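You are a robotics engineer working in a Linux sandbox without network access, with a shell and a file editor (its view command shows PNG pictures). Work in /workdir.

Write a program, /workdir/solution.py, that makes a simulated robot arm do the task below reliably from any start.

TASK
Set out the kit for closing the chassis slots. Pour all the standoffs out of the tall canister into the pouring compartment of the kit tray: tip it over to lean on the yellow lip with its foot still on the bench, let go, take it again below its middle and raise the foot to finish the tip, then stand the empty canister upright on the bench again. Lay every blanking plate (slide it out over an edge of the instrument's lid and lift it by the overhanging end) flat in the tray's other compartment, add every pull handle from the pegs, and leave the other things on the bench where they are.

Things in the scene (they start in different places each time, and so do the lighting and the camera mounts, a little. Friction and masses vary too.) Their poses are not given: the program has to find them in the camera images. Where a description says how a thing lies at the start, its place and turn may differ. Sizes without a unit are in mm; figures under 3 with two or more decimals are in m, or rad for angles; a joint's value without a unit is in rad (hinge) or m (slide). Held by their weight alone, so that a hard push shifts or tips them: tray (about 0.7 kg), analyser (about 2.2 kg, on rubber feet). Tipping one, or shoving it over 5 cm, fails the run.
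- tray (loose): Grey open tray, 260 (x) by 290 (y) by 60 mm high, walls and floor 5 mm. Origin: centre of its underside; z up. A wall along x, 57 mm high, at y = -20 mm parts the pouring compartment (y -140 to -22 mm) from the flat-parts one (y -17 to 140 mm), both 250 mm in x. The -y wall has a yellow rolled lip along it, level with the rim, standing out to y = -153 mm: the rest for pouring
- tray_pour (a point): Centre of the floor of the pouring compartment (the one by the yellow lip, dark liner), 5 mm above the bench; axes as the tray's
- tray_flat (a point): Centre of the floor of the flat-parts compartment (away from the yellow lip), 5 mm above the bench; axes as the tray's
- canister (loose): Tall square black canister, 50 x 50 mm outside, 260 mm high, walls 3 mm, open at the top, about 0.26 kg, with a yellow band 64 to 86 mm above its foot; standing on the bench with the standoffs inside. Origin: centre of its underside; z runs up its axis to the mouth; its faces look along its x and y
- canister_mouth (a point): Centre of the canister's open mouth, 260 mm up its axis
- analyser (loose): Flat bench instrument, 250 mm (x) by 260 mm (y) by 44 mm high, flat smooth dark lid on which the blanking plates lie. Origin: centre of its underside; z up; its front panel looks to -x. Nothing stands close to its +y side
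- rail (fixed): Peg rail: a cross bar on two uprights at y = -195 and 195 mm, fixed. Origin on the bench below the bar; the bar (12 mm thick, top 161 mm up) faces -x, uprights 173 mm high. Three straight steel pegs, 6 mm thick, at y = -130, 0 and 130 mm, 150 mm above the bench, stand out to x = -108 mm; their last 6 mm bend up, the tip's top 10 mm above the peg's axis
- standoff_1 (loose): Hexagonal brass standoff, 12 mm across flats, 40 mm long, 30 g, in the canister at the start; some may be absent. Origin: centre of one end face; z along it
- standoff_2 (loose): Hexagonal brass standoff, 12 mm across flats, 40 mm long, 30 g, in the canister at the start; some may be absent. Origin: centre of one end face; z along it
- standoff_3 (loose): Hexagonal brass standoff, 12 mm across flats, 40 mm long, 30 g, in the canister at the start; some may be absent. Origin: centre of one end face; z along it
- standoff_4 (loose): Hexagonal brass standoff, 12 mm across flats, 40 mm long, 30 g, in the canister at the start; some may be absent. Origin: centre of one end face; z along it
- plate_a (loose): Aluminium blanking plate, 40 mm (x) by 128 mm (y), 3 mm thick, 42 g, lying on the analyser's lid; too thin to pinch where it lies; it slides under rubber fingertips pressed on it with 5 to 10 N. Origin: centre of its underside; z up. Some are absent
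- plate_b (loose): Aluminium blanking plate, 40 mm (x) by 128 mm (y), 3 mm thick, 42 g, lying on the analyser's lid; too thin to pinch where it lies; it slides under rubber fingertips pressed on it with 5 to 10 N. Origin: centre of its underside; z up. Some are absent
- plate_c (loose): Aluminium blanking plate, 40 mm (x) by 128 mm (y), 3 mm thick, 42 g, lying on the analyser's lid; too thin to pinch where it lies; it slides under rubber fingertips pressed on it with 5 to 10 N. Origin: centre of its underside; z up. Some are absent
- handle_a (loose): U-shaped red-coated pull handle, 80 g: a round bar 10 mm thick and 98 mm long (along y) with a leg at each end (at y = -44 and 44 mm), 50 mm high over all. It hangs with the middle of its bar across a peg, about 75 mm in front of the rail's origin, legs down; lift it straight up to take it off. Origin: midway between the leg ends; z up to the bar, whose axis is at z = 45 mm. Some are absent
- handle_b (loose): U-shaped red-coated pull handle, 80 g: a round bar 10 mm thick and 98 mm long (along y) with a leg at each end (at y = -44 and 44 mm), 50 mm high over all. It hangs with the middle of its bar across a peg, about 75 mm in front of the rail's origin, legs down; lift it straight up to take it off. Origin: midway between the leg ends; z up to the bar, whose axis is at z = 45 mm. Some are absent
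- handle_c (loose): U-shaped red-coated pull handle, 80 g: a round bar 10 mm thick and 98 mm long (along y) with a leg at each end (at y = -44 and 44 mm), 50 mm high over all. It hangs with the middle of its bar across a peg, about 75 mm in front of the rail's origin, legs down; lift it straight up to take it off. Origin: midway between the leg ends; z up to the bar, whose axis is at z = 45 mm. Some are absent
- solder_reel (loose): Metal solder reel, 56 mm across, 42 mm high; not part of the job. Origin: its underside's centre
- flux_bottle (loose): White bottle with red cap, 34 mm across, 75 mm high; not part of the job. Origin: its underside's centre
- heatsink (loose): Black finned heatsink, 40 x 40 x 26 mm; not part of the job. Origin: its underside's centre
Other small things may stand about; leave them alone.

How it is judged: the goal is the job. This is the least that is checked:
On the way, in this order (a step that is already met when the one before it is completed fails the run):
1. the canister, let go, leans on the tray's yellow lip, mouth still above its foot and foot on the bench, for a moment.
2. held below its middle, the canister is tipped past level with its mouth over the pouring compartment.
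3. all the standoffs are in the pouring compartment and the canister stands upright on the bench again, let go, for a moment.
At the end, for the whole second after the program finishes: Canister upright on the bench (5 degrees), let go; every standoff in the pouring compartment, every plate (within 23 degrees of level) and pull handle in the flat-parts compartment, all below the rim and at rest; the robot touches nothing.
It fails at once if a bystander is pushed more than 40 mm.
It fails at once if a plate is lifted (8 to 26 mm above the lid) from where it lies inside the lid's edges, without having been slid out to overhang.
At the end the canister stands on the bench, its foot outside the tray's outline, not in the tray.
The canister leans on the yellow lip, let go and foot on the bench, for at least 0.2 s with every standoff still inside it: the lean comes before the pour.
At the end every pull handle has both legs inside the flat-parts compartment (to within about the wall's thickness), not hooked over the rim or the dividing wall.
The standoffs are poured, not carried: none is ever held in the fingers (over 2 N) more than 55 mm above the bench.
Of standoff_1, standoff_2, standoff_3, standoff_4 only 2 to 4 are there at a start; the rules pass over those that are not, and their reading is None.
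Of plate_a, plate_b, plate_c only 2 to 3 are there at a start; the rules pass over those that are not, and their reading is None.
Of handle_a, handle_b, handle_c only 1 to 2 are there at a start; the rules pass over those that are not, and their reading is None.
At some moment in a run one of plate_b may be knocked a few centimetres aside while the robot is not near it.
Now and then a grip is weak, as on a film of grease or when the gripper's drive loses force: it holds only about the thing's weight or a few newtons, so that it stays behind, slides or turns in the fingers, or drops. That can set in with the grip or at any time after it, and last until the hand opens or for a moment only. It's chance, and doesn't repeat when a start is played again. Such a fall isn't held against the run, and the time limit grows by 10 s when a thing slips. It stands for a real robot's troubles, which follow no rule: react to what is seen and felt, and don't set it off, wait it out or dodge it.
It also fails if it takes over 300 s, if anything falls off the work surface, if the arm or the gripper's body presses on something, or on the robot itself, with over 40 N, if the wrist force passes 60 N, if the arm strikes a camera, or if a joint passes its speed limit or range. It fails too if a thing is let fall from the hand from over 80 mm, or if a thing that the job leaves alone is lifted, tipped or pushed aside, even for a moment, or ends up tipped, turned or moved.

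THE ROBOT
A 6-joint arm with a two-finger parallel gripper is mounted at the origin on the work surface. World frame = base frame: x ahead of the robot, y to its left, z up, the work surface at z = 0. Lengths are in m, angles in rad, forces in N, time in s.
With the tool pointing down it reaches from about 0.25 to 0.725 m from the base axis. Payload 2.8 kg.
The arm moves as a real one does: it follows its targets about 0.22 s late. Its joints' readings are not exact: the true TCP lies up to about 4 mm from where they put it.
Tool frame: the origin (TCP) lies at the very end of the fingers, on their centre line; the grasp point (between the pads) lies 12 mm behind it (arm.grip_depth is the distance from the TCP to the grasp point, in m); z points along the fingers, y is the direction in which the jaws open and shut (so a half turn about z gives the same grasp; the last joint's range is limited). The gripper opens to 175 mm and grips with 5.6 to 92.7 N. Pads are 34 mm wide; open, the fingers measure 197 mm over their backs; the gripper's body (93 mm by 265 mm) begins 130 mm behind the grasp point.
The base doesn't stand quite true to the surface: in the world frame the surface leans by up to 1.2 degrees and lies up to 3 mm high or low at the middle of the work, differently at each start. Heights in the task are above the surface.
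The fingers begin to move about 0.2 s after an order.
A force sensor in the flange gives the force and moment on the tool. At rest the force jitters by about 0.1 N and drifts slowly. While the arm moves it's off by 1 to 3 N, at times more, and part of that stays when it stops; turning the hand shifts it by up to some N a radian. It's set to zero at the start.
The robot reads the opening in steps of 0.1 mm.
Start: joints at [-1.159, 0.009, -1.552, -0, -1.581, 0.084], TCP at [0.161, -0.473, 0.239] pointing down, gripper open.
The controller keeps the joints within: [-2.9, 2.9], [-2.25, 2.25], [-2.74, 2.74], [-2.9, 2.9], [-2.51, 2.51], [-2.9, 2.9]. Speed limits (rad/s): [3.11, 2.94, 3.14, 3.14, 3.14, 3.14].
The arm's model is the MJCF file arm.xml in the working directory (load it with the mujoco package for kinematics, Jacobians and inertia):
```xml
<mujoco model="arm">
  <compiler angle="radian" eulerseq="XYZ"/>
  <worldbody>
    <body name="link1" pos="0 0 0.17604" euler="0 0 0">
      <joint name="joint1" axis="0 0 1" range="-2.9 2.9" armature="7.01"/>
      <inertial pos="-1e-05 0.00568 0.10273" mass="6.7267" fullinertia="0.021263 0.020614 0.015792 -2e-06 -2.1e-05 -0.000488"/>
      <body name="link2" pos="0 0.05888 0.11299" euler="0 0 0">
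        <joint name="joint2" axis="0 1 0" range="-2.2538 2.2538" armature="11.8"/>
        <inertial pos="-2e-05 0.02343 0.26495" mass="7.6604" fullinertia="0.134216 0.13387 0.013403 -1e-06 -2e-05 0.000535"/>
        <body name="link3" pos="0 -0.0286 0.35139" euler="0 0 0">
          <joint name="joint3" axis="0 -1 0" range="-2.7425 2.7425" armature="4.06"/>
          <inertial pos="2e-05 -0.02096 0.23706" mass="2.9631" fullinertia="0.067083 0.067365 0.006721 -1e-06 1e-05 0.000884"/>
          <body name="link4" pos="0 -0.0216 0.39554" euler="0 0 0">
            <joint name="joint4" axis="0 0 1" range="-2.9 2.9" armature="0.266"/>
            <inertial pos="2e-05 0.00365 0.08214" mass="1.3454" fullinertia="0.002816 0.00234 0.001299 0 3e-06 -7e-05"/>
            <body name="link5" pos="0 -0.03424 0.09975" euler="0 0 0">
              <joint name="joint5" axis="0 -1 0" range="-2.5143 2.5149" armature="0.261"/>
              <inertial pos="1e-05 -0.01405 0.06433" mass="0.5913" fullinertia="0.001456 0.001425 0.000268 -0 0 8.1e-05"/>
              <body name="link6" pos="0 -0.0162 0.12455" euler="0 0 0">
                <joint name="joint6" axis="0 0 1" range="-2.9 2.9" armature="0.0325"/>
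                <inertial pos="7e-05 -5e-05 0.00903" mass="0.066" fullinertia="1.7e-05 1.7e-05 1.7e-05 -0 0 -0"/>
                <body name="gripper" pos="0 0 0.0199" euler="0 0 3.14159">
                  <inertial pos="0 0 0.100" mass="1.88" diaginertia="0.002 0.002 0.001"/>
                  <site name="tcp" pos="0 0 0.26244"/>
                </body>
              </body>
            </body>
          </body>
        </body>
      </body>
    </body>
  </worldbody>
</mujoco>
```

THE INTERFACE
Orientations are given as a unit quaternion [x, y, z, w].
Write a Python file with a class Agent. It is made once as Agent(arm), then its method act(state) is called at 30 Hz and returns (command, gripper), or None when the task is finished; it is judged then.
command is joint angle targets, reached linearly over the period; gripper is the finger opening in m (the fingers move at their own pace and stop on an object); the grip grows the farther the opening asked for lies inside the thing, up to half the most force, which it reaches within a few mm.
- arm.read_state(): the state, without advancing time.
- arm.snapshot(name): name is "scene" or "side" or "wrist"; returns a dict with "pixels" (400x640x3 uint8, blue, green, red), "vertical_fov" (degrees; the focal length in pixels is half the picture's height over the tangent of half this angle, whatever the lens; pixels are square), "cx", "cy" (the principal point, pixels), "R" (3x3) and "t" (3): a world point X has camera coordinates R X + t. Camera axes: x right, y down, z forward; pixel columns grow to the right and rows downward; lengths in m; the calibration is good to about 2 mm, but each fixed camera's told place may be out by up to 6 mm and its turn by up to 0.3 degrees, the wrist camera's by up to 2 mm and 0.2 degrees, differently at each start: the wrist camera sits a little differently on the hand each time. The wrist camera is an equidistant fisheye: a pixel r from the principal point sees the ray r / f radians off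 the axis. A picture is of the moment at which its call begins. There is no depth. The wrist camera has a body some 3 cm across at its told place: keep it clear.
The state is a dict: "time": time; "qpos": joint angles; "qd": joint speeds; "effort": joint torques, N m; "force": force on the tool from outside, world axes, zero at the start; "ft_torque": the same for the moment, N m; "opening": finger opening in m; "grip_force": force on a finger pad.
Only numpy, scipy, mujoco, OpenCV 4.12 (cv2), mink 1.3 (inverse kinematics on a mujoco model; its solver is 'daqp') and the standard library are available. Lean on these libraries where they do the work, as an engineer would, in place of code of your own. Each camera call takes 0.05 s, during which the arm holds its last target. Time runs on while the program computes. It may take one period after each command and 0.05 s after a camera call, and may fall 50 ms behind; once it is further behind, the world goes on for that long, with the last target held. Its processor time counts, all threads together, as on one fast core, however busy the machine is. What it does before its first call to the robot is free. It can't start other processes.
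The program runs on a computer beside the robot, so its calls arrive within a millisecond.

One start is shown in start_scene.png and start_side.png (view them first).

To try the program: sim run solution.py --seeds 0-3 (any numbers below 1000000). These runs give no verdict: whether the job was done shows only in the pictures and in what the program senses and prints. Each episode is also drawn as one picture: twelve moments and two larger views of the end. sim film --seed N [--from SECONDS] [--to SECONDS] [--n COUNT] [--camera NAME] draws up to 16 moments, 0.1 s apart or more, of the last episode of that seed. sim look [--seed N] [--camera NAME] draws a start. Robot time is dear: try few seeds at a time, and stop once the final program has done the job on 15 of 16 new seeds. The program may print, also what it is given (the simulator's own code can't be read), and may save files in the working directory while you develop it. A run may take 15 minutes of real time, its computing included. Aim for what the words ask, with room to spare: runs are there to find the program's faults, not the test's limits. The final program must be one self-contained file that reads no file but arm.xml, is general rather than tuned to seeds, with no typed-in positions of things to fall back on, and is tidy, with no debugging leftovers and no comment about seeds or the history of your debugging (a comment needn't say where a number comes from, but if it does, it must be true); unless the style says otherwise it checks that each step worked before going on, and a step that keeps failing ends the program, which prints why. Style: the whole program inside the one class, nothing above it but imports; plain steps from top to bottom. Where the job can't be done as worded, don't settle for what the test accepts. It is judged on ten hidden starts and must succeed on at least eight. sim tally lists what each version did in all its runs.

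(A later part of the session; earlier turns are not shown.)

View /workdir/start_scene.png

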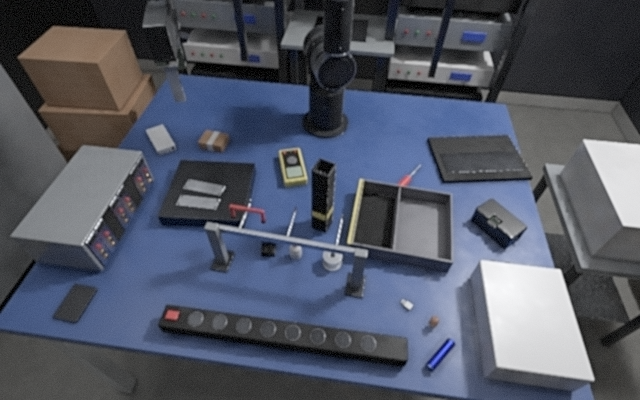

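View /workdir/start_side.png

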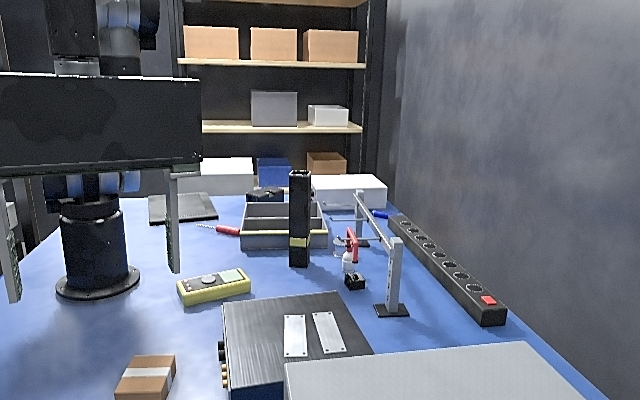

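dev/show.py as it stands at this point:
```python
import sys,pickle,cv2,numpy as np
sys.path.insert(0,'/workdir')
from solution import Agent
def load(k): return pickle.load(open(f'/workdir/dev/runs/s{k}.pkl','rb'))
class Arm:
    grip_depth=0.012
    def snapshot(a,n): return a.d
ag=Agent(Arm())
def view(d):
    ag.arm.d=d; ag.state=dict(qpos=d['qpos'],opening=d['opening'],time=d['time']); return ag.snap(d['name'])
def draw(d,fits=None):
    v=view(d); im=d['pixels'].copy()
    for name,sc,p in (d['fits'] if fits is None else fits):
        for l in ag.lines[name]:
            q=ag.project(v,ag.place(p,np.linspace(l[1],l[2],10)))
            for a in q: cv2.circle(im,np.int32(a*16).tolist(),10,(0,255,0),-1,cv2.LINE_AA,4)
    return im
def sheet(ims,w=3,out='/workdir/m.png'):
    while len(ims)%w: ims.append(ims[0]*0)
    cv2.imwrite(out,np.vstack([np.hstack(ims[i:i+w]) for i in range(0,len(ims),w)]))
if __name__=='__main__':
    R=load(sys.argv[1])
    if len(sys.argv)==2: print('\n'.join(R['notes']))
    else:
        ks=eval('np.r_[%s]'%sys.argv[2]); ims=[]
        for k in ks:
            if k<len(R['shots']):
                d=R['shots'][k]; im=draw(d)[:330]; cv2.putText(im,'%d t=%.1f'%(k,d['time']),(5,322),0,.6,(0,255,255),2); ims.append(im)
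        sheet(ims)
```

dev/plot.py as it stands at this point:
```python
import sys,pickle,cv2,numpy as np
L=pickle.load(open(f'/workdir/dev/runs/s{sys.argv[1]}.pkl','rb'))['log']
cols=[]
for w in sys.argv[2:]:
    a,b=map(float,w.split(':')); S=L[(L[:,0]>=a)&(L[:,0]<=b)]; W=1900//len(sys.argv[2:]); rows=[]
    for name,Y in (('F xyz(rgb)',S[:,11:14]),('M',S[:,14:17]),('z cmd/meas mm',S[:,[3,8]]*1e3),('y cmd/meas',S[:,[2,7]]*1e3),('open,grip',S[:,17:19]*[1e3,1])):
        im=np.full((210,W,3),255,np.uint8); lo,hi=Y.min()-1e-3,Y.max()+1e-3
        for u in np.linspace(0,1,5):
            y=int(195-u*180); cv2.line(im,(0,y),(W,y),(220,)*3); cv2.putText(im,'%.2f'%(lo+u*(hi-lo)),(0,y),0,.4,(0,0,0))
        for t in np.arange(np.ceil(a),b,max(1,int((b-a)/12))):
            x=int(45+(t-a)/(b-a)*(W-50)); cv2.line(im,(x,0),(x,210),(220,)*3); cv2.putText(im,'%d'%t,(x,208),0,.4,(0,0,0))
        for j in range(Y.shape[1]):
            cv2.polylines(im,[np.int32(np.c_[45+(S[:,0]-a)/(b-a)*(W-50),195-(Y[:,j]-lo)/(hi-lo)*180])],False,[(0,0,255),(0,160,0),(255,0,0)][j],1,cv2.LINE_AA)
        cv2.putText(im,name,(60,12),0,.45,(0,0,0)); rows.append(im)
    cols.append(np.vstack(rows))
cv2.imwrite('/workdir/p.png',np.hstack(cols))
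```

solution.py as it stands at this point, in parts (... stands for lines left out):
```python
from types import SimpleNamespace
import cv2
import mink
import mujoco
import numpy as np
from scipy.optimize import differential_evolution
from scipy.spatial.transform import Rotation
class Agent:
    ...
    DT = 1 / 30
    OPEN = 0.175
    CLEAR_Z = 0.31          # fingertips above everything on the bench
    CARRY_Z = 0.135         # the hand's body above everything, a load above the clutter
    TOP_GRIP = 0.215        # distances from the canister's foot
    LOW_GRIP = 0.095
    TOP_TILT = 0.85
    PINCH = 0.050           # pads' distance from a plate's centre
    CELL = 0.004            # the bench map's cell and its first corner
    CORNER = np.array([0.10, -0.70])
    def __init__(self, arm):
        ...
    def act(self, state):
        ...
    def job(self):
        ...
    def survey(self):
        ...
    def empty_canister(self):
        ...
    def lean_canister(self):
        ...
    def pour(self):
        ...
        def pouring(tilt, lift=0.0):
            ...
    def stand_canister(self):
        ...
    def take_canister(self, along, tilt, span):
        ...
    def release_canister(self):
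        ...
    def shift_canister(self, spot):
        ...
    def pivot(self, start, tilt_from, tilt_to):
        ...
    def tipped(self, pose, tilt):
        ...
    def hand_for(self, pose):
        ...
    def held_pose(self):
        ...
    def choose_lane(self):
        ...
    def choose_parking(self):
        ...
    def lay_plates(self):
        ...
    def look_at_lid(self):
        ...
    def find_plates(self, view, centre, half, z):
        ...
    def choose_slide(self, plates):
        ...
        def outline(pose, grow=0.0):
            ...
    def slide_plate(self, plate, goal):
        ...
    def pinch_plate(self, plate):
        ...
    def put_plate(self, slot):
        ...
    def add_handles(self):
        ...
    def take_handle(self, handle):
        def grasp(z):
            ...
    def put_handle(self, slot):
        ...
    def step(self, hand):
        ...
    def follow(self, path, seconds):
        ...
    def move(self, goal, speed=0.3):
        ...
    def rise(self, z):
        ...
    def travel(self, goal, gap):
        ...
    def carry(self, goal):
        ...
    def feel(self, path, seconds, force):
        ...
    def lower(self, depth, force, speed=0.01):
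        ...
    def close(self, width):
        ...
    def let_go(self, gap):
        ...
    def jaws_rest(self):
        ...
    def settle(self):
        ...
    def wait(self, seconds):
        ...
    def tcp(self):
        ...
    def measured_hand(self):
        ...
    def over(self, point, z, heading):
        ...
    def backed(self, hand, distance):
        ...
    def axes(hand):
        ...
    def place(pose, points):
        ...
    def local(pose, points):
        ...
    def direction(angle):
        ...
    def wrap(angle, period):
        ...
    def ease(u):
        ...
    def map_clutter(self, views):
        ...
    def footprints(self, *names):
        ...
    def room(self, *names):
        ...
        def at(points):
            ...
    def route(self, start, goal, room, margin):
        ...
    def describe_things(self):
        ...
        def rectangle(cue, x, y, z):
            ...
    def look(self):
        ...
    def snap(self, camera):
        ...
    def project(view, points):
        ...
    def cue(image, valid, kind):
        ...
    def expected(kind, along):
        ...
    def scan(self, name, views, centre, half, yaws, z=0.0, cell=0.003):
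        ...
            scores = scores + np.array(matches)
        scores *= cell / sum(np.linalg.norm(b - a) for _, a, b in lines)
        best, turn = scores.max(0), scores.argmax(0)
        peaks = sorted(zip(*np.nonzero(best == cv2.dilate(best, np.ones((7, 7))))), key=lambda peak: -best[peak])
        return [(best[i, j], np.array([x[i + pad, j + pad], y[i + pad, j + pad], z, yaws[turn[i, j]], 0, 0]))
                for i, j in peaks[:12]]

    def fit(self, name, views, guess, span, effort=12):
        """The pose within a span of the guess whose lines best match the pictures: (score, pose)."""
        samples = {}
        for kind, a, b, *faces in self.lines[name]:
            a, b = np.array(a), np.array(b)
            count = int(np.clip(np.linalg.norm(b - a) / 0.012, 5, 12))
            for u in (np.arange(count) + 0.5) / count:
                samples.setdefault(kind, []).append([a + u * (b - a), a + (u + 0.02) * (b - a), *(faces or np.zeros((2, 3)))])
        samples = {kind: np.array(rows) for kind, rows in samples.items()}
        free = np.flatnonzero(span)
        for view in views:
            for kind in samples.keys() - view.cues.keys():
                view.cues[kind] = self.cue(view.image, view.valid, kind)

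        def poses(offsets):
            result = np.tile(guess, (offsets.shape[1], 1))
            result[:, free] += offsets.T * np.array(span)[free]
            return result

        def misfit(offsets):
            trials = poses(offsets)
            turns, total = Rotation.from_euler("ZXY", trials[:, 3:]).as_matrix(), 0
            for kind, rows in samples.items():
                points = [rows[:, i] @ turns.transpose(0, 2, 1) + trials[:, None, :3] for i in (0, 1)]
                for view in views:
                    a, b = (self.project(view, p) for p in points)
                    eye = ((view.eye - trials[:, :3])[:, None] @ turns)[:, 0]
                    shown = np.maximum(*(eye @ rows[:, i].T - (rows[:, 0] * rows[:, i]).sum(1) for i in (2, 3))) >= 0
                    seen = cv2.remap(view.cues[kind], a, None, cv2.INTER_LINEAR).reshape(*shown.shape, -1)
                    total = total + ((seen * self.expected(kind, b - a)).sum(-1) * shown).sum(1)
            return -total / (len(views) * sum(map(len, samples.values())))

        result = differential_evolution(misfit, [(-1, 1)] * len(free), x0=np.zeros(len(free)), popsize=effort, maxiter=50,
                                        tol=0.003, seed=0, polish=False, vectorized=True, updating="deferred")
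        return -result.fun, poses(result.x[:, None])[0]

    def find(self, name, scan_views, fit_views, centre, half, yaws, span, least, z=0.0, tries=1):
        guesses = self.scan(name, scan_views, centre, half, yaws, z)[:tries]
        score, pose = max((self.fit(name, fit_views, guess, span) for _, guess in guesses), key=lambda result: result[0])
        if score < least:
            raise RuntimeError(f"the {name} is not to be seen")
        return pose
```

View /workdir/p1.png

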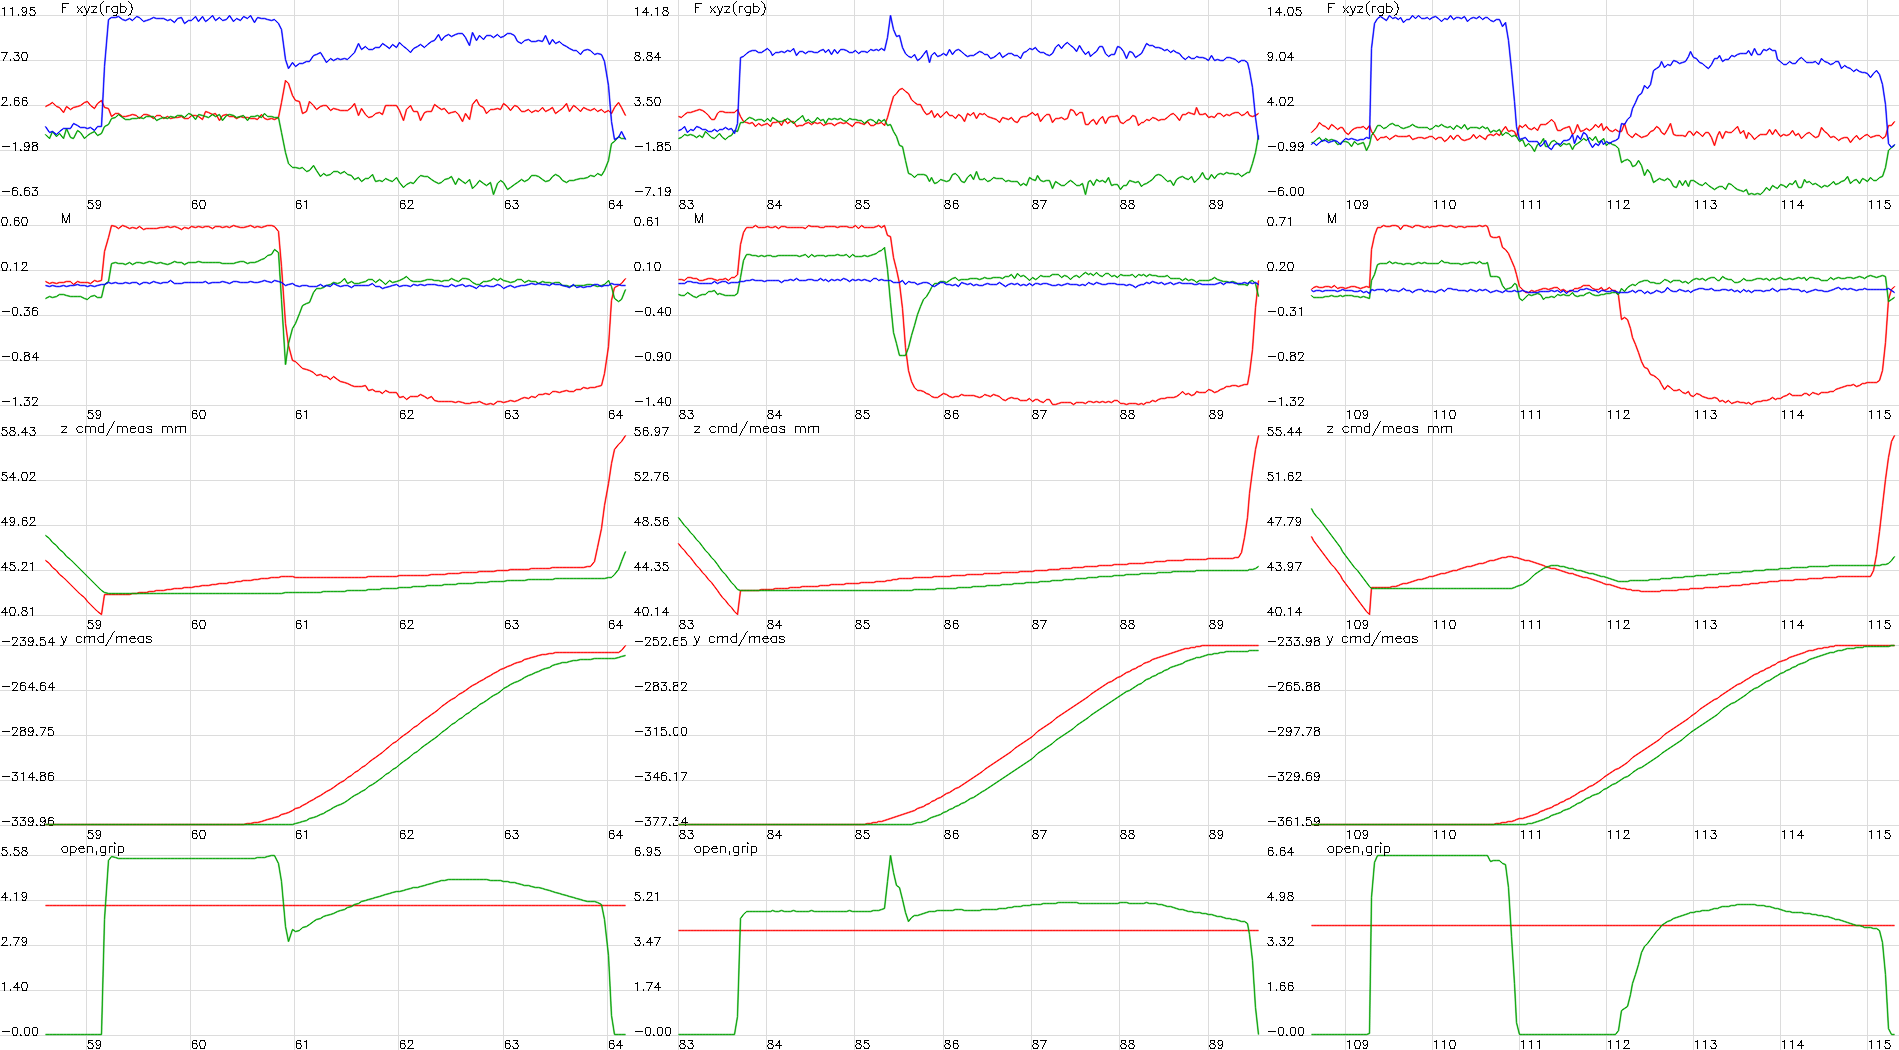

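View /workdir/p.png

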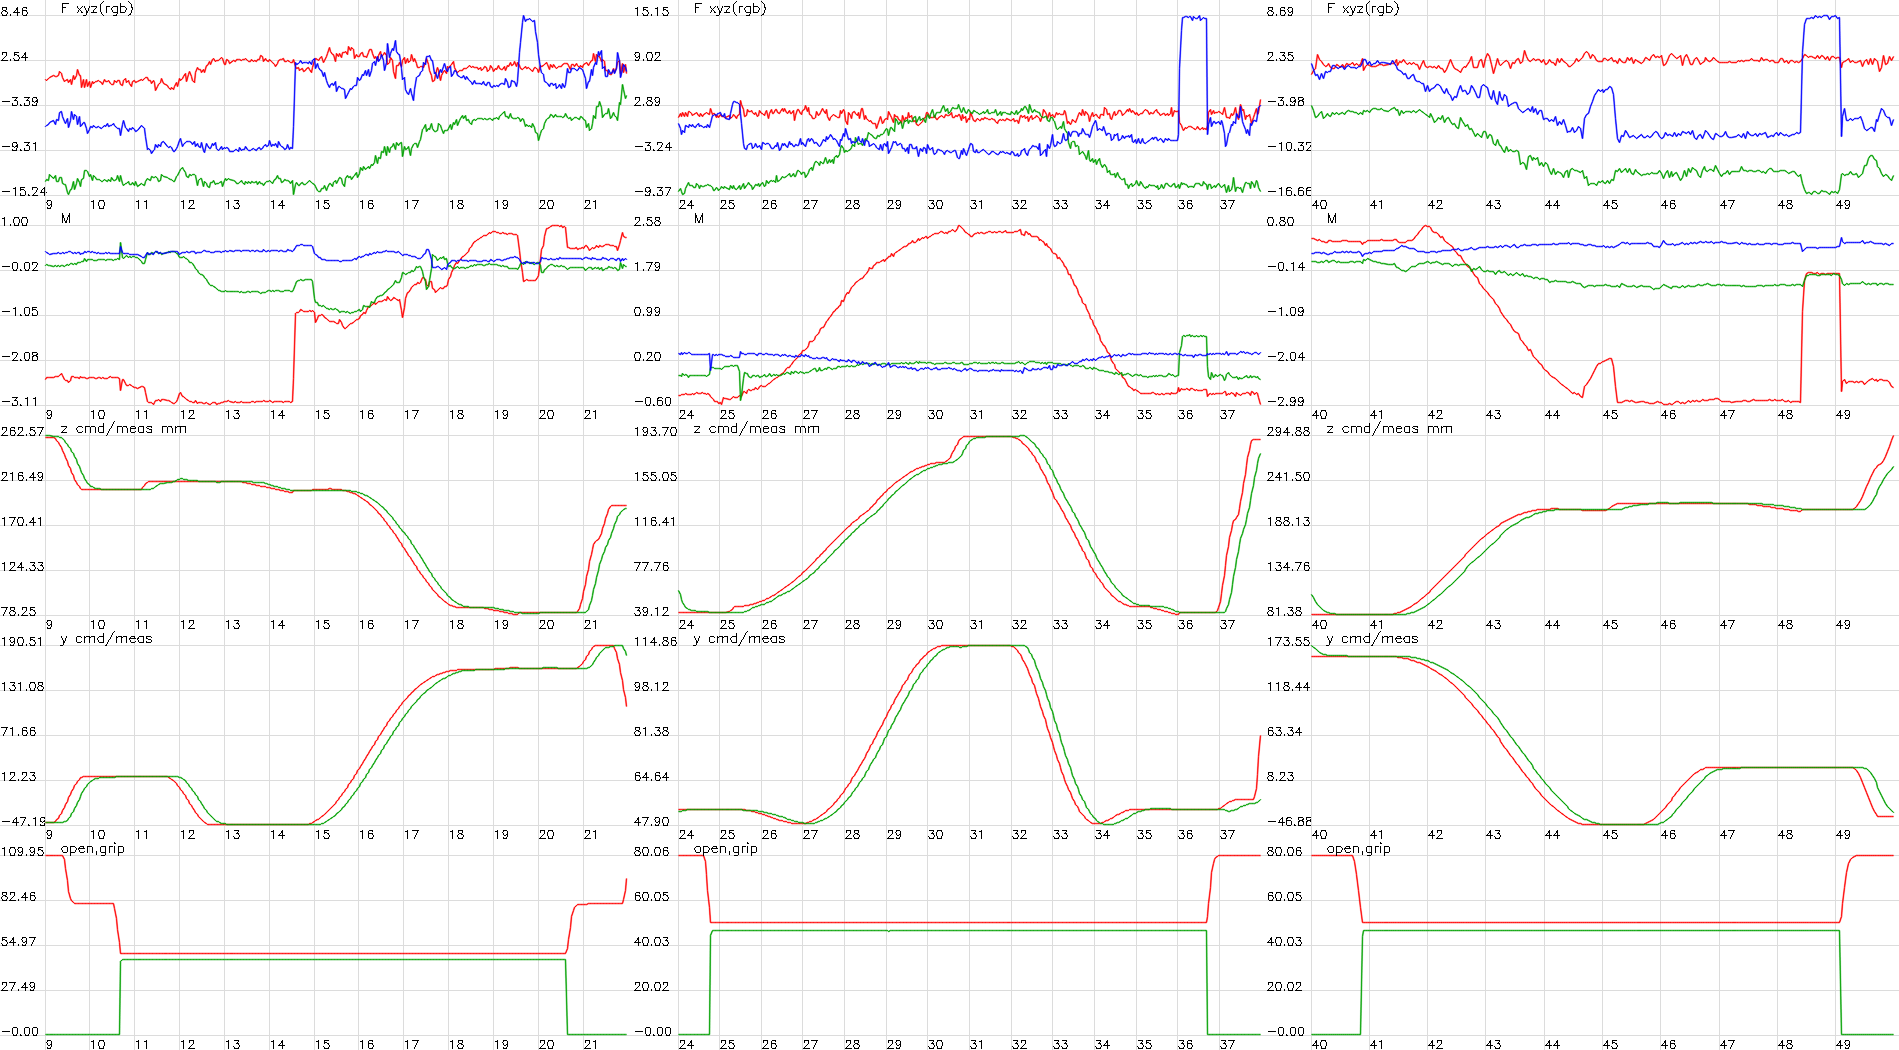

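```bash
cd /workdir; python - <<'E'
s=open('solution.py').read()
old=s[s.index("    def fit(self"):s.index("    def find(self")]
new='''    def fit(self, name, views, guess, span, about=(0, 0, 0), effort=12):
        """The pose whose lines best match the pictures, and its score.

        It is sought within a span of the guess, shifted along its yawed axes and turned about a point of the thing.
        """
        samples = {}
        for kind, a, b, *faces in self.lines[name]:
            a, b = np.array(a), np.array(b)
            count = int(np.clip(np.linalg.norm(b - a) / 0.012, 5, 12))
            for u in (np.arange(count) + 0.5) / count:
                samples.setdefault(kind, []).append([a + u * (b - a), a + (u + 0.02) * (b - a), *(faces or np.zeros((2, 3)))])
        samples = {kind: np.array(rows) for kind, rows in samples.items()}
        free = np.flatnonzero(span)
        for view in views:
            for kind in samples.keys() - view.cues.keys():
                view.cues[kind] = self.cue(view.image, view.valid, kind)

        def poses(shares):
            offsets = np.zeros((shares.shape[1], 6))
            offsets[:, free] = shares.T * np.array(span)[free]
            angles = guess[3:] + offsets[:, 3:]
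            centres = self.place(guess, about) + Rotation.from_euler("z", guess[3]).apply(offsets[:, :3])
            return np.hstack([centres - Rotation.from_euler("ZXY", angles).apply(about), angles])

        def sightings(trials):
            turns = Rotation.from_euler("ZXY", trials[:, 3:]).as_matrix()
            for kind, rows in samples.items():
                points = [rows[:, i] @ turns.transpose(0, 2, 1) + trials[:, None, :3] for i in (0, 1)]
                for view in views:
                    a, b = (self.project(view, p) for p in points)
                    eye = ((view.eye - trials[:, :3])[:, None] @ turns)[:, 0]
                    facing = np.maximum(*(eye @ rows[:, i].T - (rows[:, 0] * rows[:, i]).sum(1) for i in (2, 3))) >= 0
                    yield view, kind, a, b - a, facing

        def misfit(shares):
            total = 0
            for view, kind, pixels, along, facing in sightings(poses(shares)):
                seen = cv2.remap(view.cues[kind], pixels, None, cv2.INTER_LINEAR).reshape(*facing.shape, -1)
                total = total - ((seen * self.expected(kind, along)).sum(-1) * facing).sum(1)
            return total

        result = differential_evolution(misfit, [(-1, 1)] * len(free), x0=np.zeros(len(free)), popsize=effort, maxiter=60,
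                                        tol=0.003, seed=0, polish=False, vectorized=True, updating="deferred")
        best = poses(result.x[:, None])
        visible = sum((cv2.remap(view.valid, pixels, None, cv2.INTER_NEAREST) * facing).sum()
                      for view, _, pixels, _, facing in sightings(best))
        return -result.fun / max(visible, 0.3 * len(views) * sum(map(len, samples.values()))), best[0]

'''
open('solution.py','w').write(s.replace(old,new))
E
cat > dev/t1.py <<'E'
import sys; sys.path.insert(0,'/workdir/dev')
from show import *
np.set_printoptions(precision=3,suppress=True,linewidth=200)
R=load(5); L=R['log']; ims=[]
base=list(ag.lines['canister'])
def rect(h,z): 
    c=[(h,-h,z),(h,h,z),(-h,h,z),(-h,-h,z)]; return [('edge',c[i],c[(i+1)%4]) for i in range(4)]
for out,inn in ((.025,.022),(.0256,.022),(.0262,.022),(.0256,.0214)):
  ag.lines['canister']=rect(out,.26)+rect(inn,.26)+base[8:]
  print(out,inn)
  for k in (5,6,7,9,10,12,13,14):
    d=R['shots'][k]; v=view(d); ag.hand=ag.measured_hand()
    ag.grip=np.array([0,0,.095,1.243]) if k in(9,10) else np.array([0,0,.215,.85])
    g=ag.held_pose(); sc,p=ag.fit('canister',[v],g,[.003,.015,.02,.02,.3,0],about=ag.grip[:3],effort=20)
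    print(' ',k,'%.2f'%sc,ag.local(p,ag.place(g,ag.grip[:3]))*1e3,np.degrees(p[3:5]-g[3:5]))
    if out==.025 and k in(5,9,12): ims.append(cv2.resize(draw(d,[('canister',sc,p)])[:310,220:430],None,fx=3,fy=3))
sheet(ims)
for k in (18,19,23,24,28,29):
    d=R['shots'][k]; v=view(d); h=ag.measured_hand()
    g=np.array([*(h[:3]+.05*ag.direction(h[3])+[0,0,.007]),h[3]+np.pi/2,0,0])
    sc,p=ag.fit('plate',[v],g,[.003,.012,.008,.03,.2,0],about=(0,.05,0)); print(k,'%.2f'%sc,ag.local(p,h[:3])*1e3,np.degrees(p[3:5]-g[3:5]))
    sc,p=ag.fit('tray',[v],R['tray'],[.01,.01,.005,.03,0,0]); print('    tray %.2f'%sc,(p-R['tray'])*1e3)
E
OMP_NUM_THREADS=1 python dev/t1.py
```

View /workdir/m.png

```text
0.025 0.022
  5 0.33 [  1.445 -11.678 221.945] [-0.778 14.029]
  6 0.33 [  1.664  -7.951 220.233] [-0.956  5.488]
  7 0.36 [ -0.263  -8.092 213.307] [0.871 9.073]
  9 0.55 [  1.877 -13.653  93.554] [0.242 3.986]
  10 0.73 [-0.143 -0.857 93.489] [0.12  3.748]
  12 0.27 [  0.185  -0.474 214.208] [-0.011 -2.077]
  13 0.35 [  0.1    -4.51  213.946] [-0.184  3.335]
  14 0.36 [  2.619 -13.626 225.888] [-1.145  7.311]
0.0256 0.022
  5 0.33 [  1.321  -9.932 223.712] [0.022 6.331]
  6 0.32 [  1.554 -10.765 224.083] [-0.685  6.453]
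  7 0.35 [ -0.02   -2.26  214.908] [0.65  1.629]
  9 0.58 [  2.234 -13.915  99.517] [0.042 2.415]
  10 0.71 [-0.373 -0.828 93.458] [0.23  3.741]
  12 0.25 [  0.203  -3.919 217.82 ] [ 0.008 -1.507]
  13 0.36 [  0.067  -4.084 214.9  ] [0.065 1.866]
  14 0.35 [  0.961  -6.716 217.938] [-1.135  2.847]
0.0262 0.022
  5 0.32 [  0.875 -10.242 224.505] [-0.037  5.528]
  6 0.31 [  2.038 -12.23  227.232] [-0.95   6.165]
  7 0.34 [  0.085  -4.983 218.389] [0.333 2.407]
  9 0.59 [-0.797 -8.278 93.608] [-0.003  3.764]
  10 0.70 [-0.49  -0.823 93.429] [0.319 3.811]
  12 0.23 [  0.487  -7.368 221.402] [-0.232 -0.21 ]
  13 0.36 [ -0.006  -6.22  217.96 ] [0.226 1.925]
  14 0.35 [  0.195  -7.041 218.104] [-0.086  2.603]
0.0256 0.0214
  5 0.32 [  0.794  -7.425 219.592] [-0.051  5.463]
  6 0.31 [  0.803  -3.887 215.995] [-1.105  3.117]
  7 0.34 [ -0.141  -0.843 212.393] [-0.184  2.002]
  9 0.54 [ -0.29  -13.651  93.643] [-0.074  4.289]
  10 0.71 [-0.319 -0.868 93.487] [0.235 3.724]
  12 0.23 [  0.838  -8.153 218.02 ] [0.097 7.908]
  13 0.36 [  0.506  -6.294 216.442] [-1.119  3.675]
  14 0.34 [  0.13   -3.703 213.426] [0.343 2.374]
18 0.70 [ 0.255 50.185 -8.655] [0.302 0.136]
    tray -0.00 [ 8.405 -1.251  3.002  0.     0.     0.   ]
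19 0.45 [ 0.541 55.517  0.416] [ 0.653 -2.085]
    tray 0.54 [-3.726 -2.314  1.125  2.904  0.     0.   ]
23 0.68 [ 0.332 50.27  -8.872] [ 0.351 -0.204]
    tray -0.00 [ 8.405 -1.251  3.002  0.     0.     0.   ]
24 0.41 [  1.527  51.219 -11.005] [ 0.189 -7.019]
    tray 0.56 [-4.343 -1.873  1.319  3.611  0.     0.   ]
28 0.70 [-0.097 56.657  0.946] [-0.142 -0.98 ]
    tray -0.00 [ 8.405 -1.251  3.002  0.     0.     0.   ]
29 0.49 [ 2.077 55.791  0.979] [ 0.365 -9.331]
    tray 0.58 [-4.292 -1.769  1.624  5.658  0.     0.   ]
```

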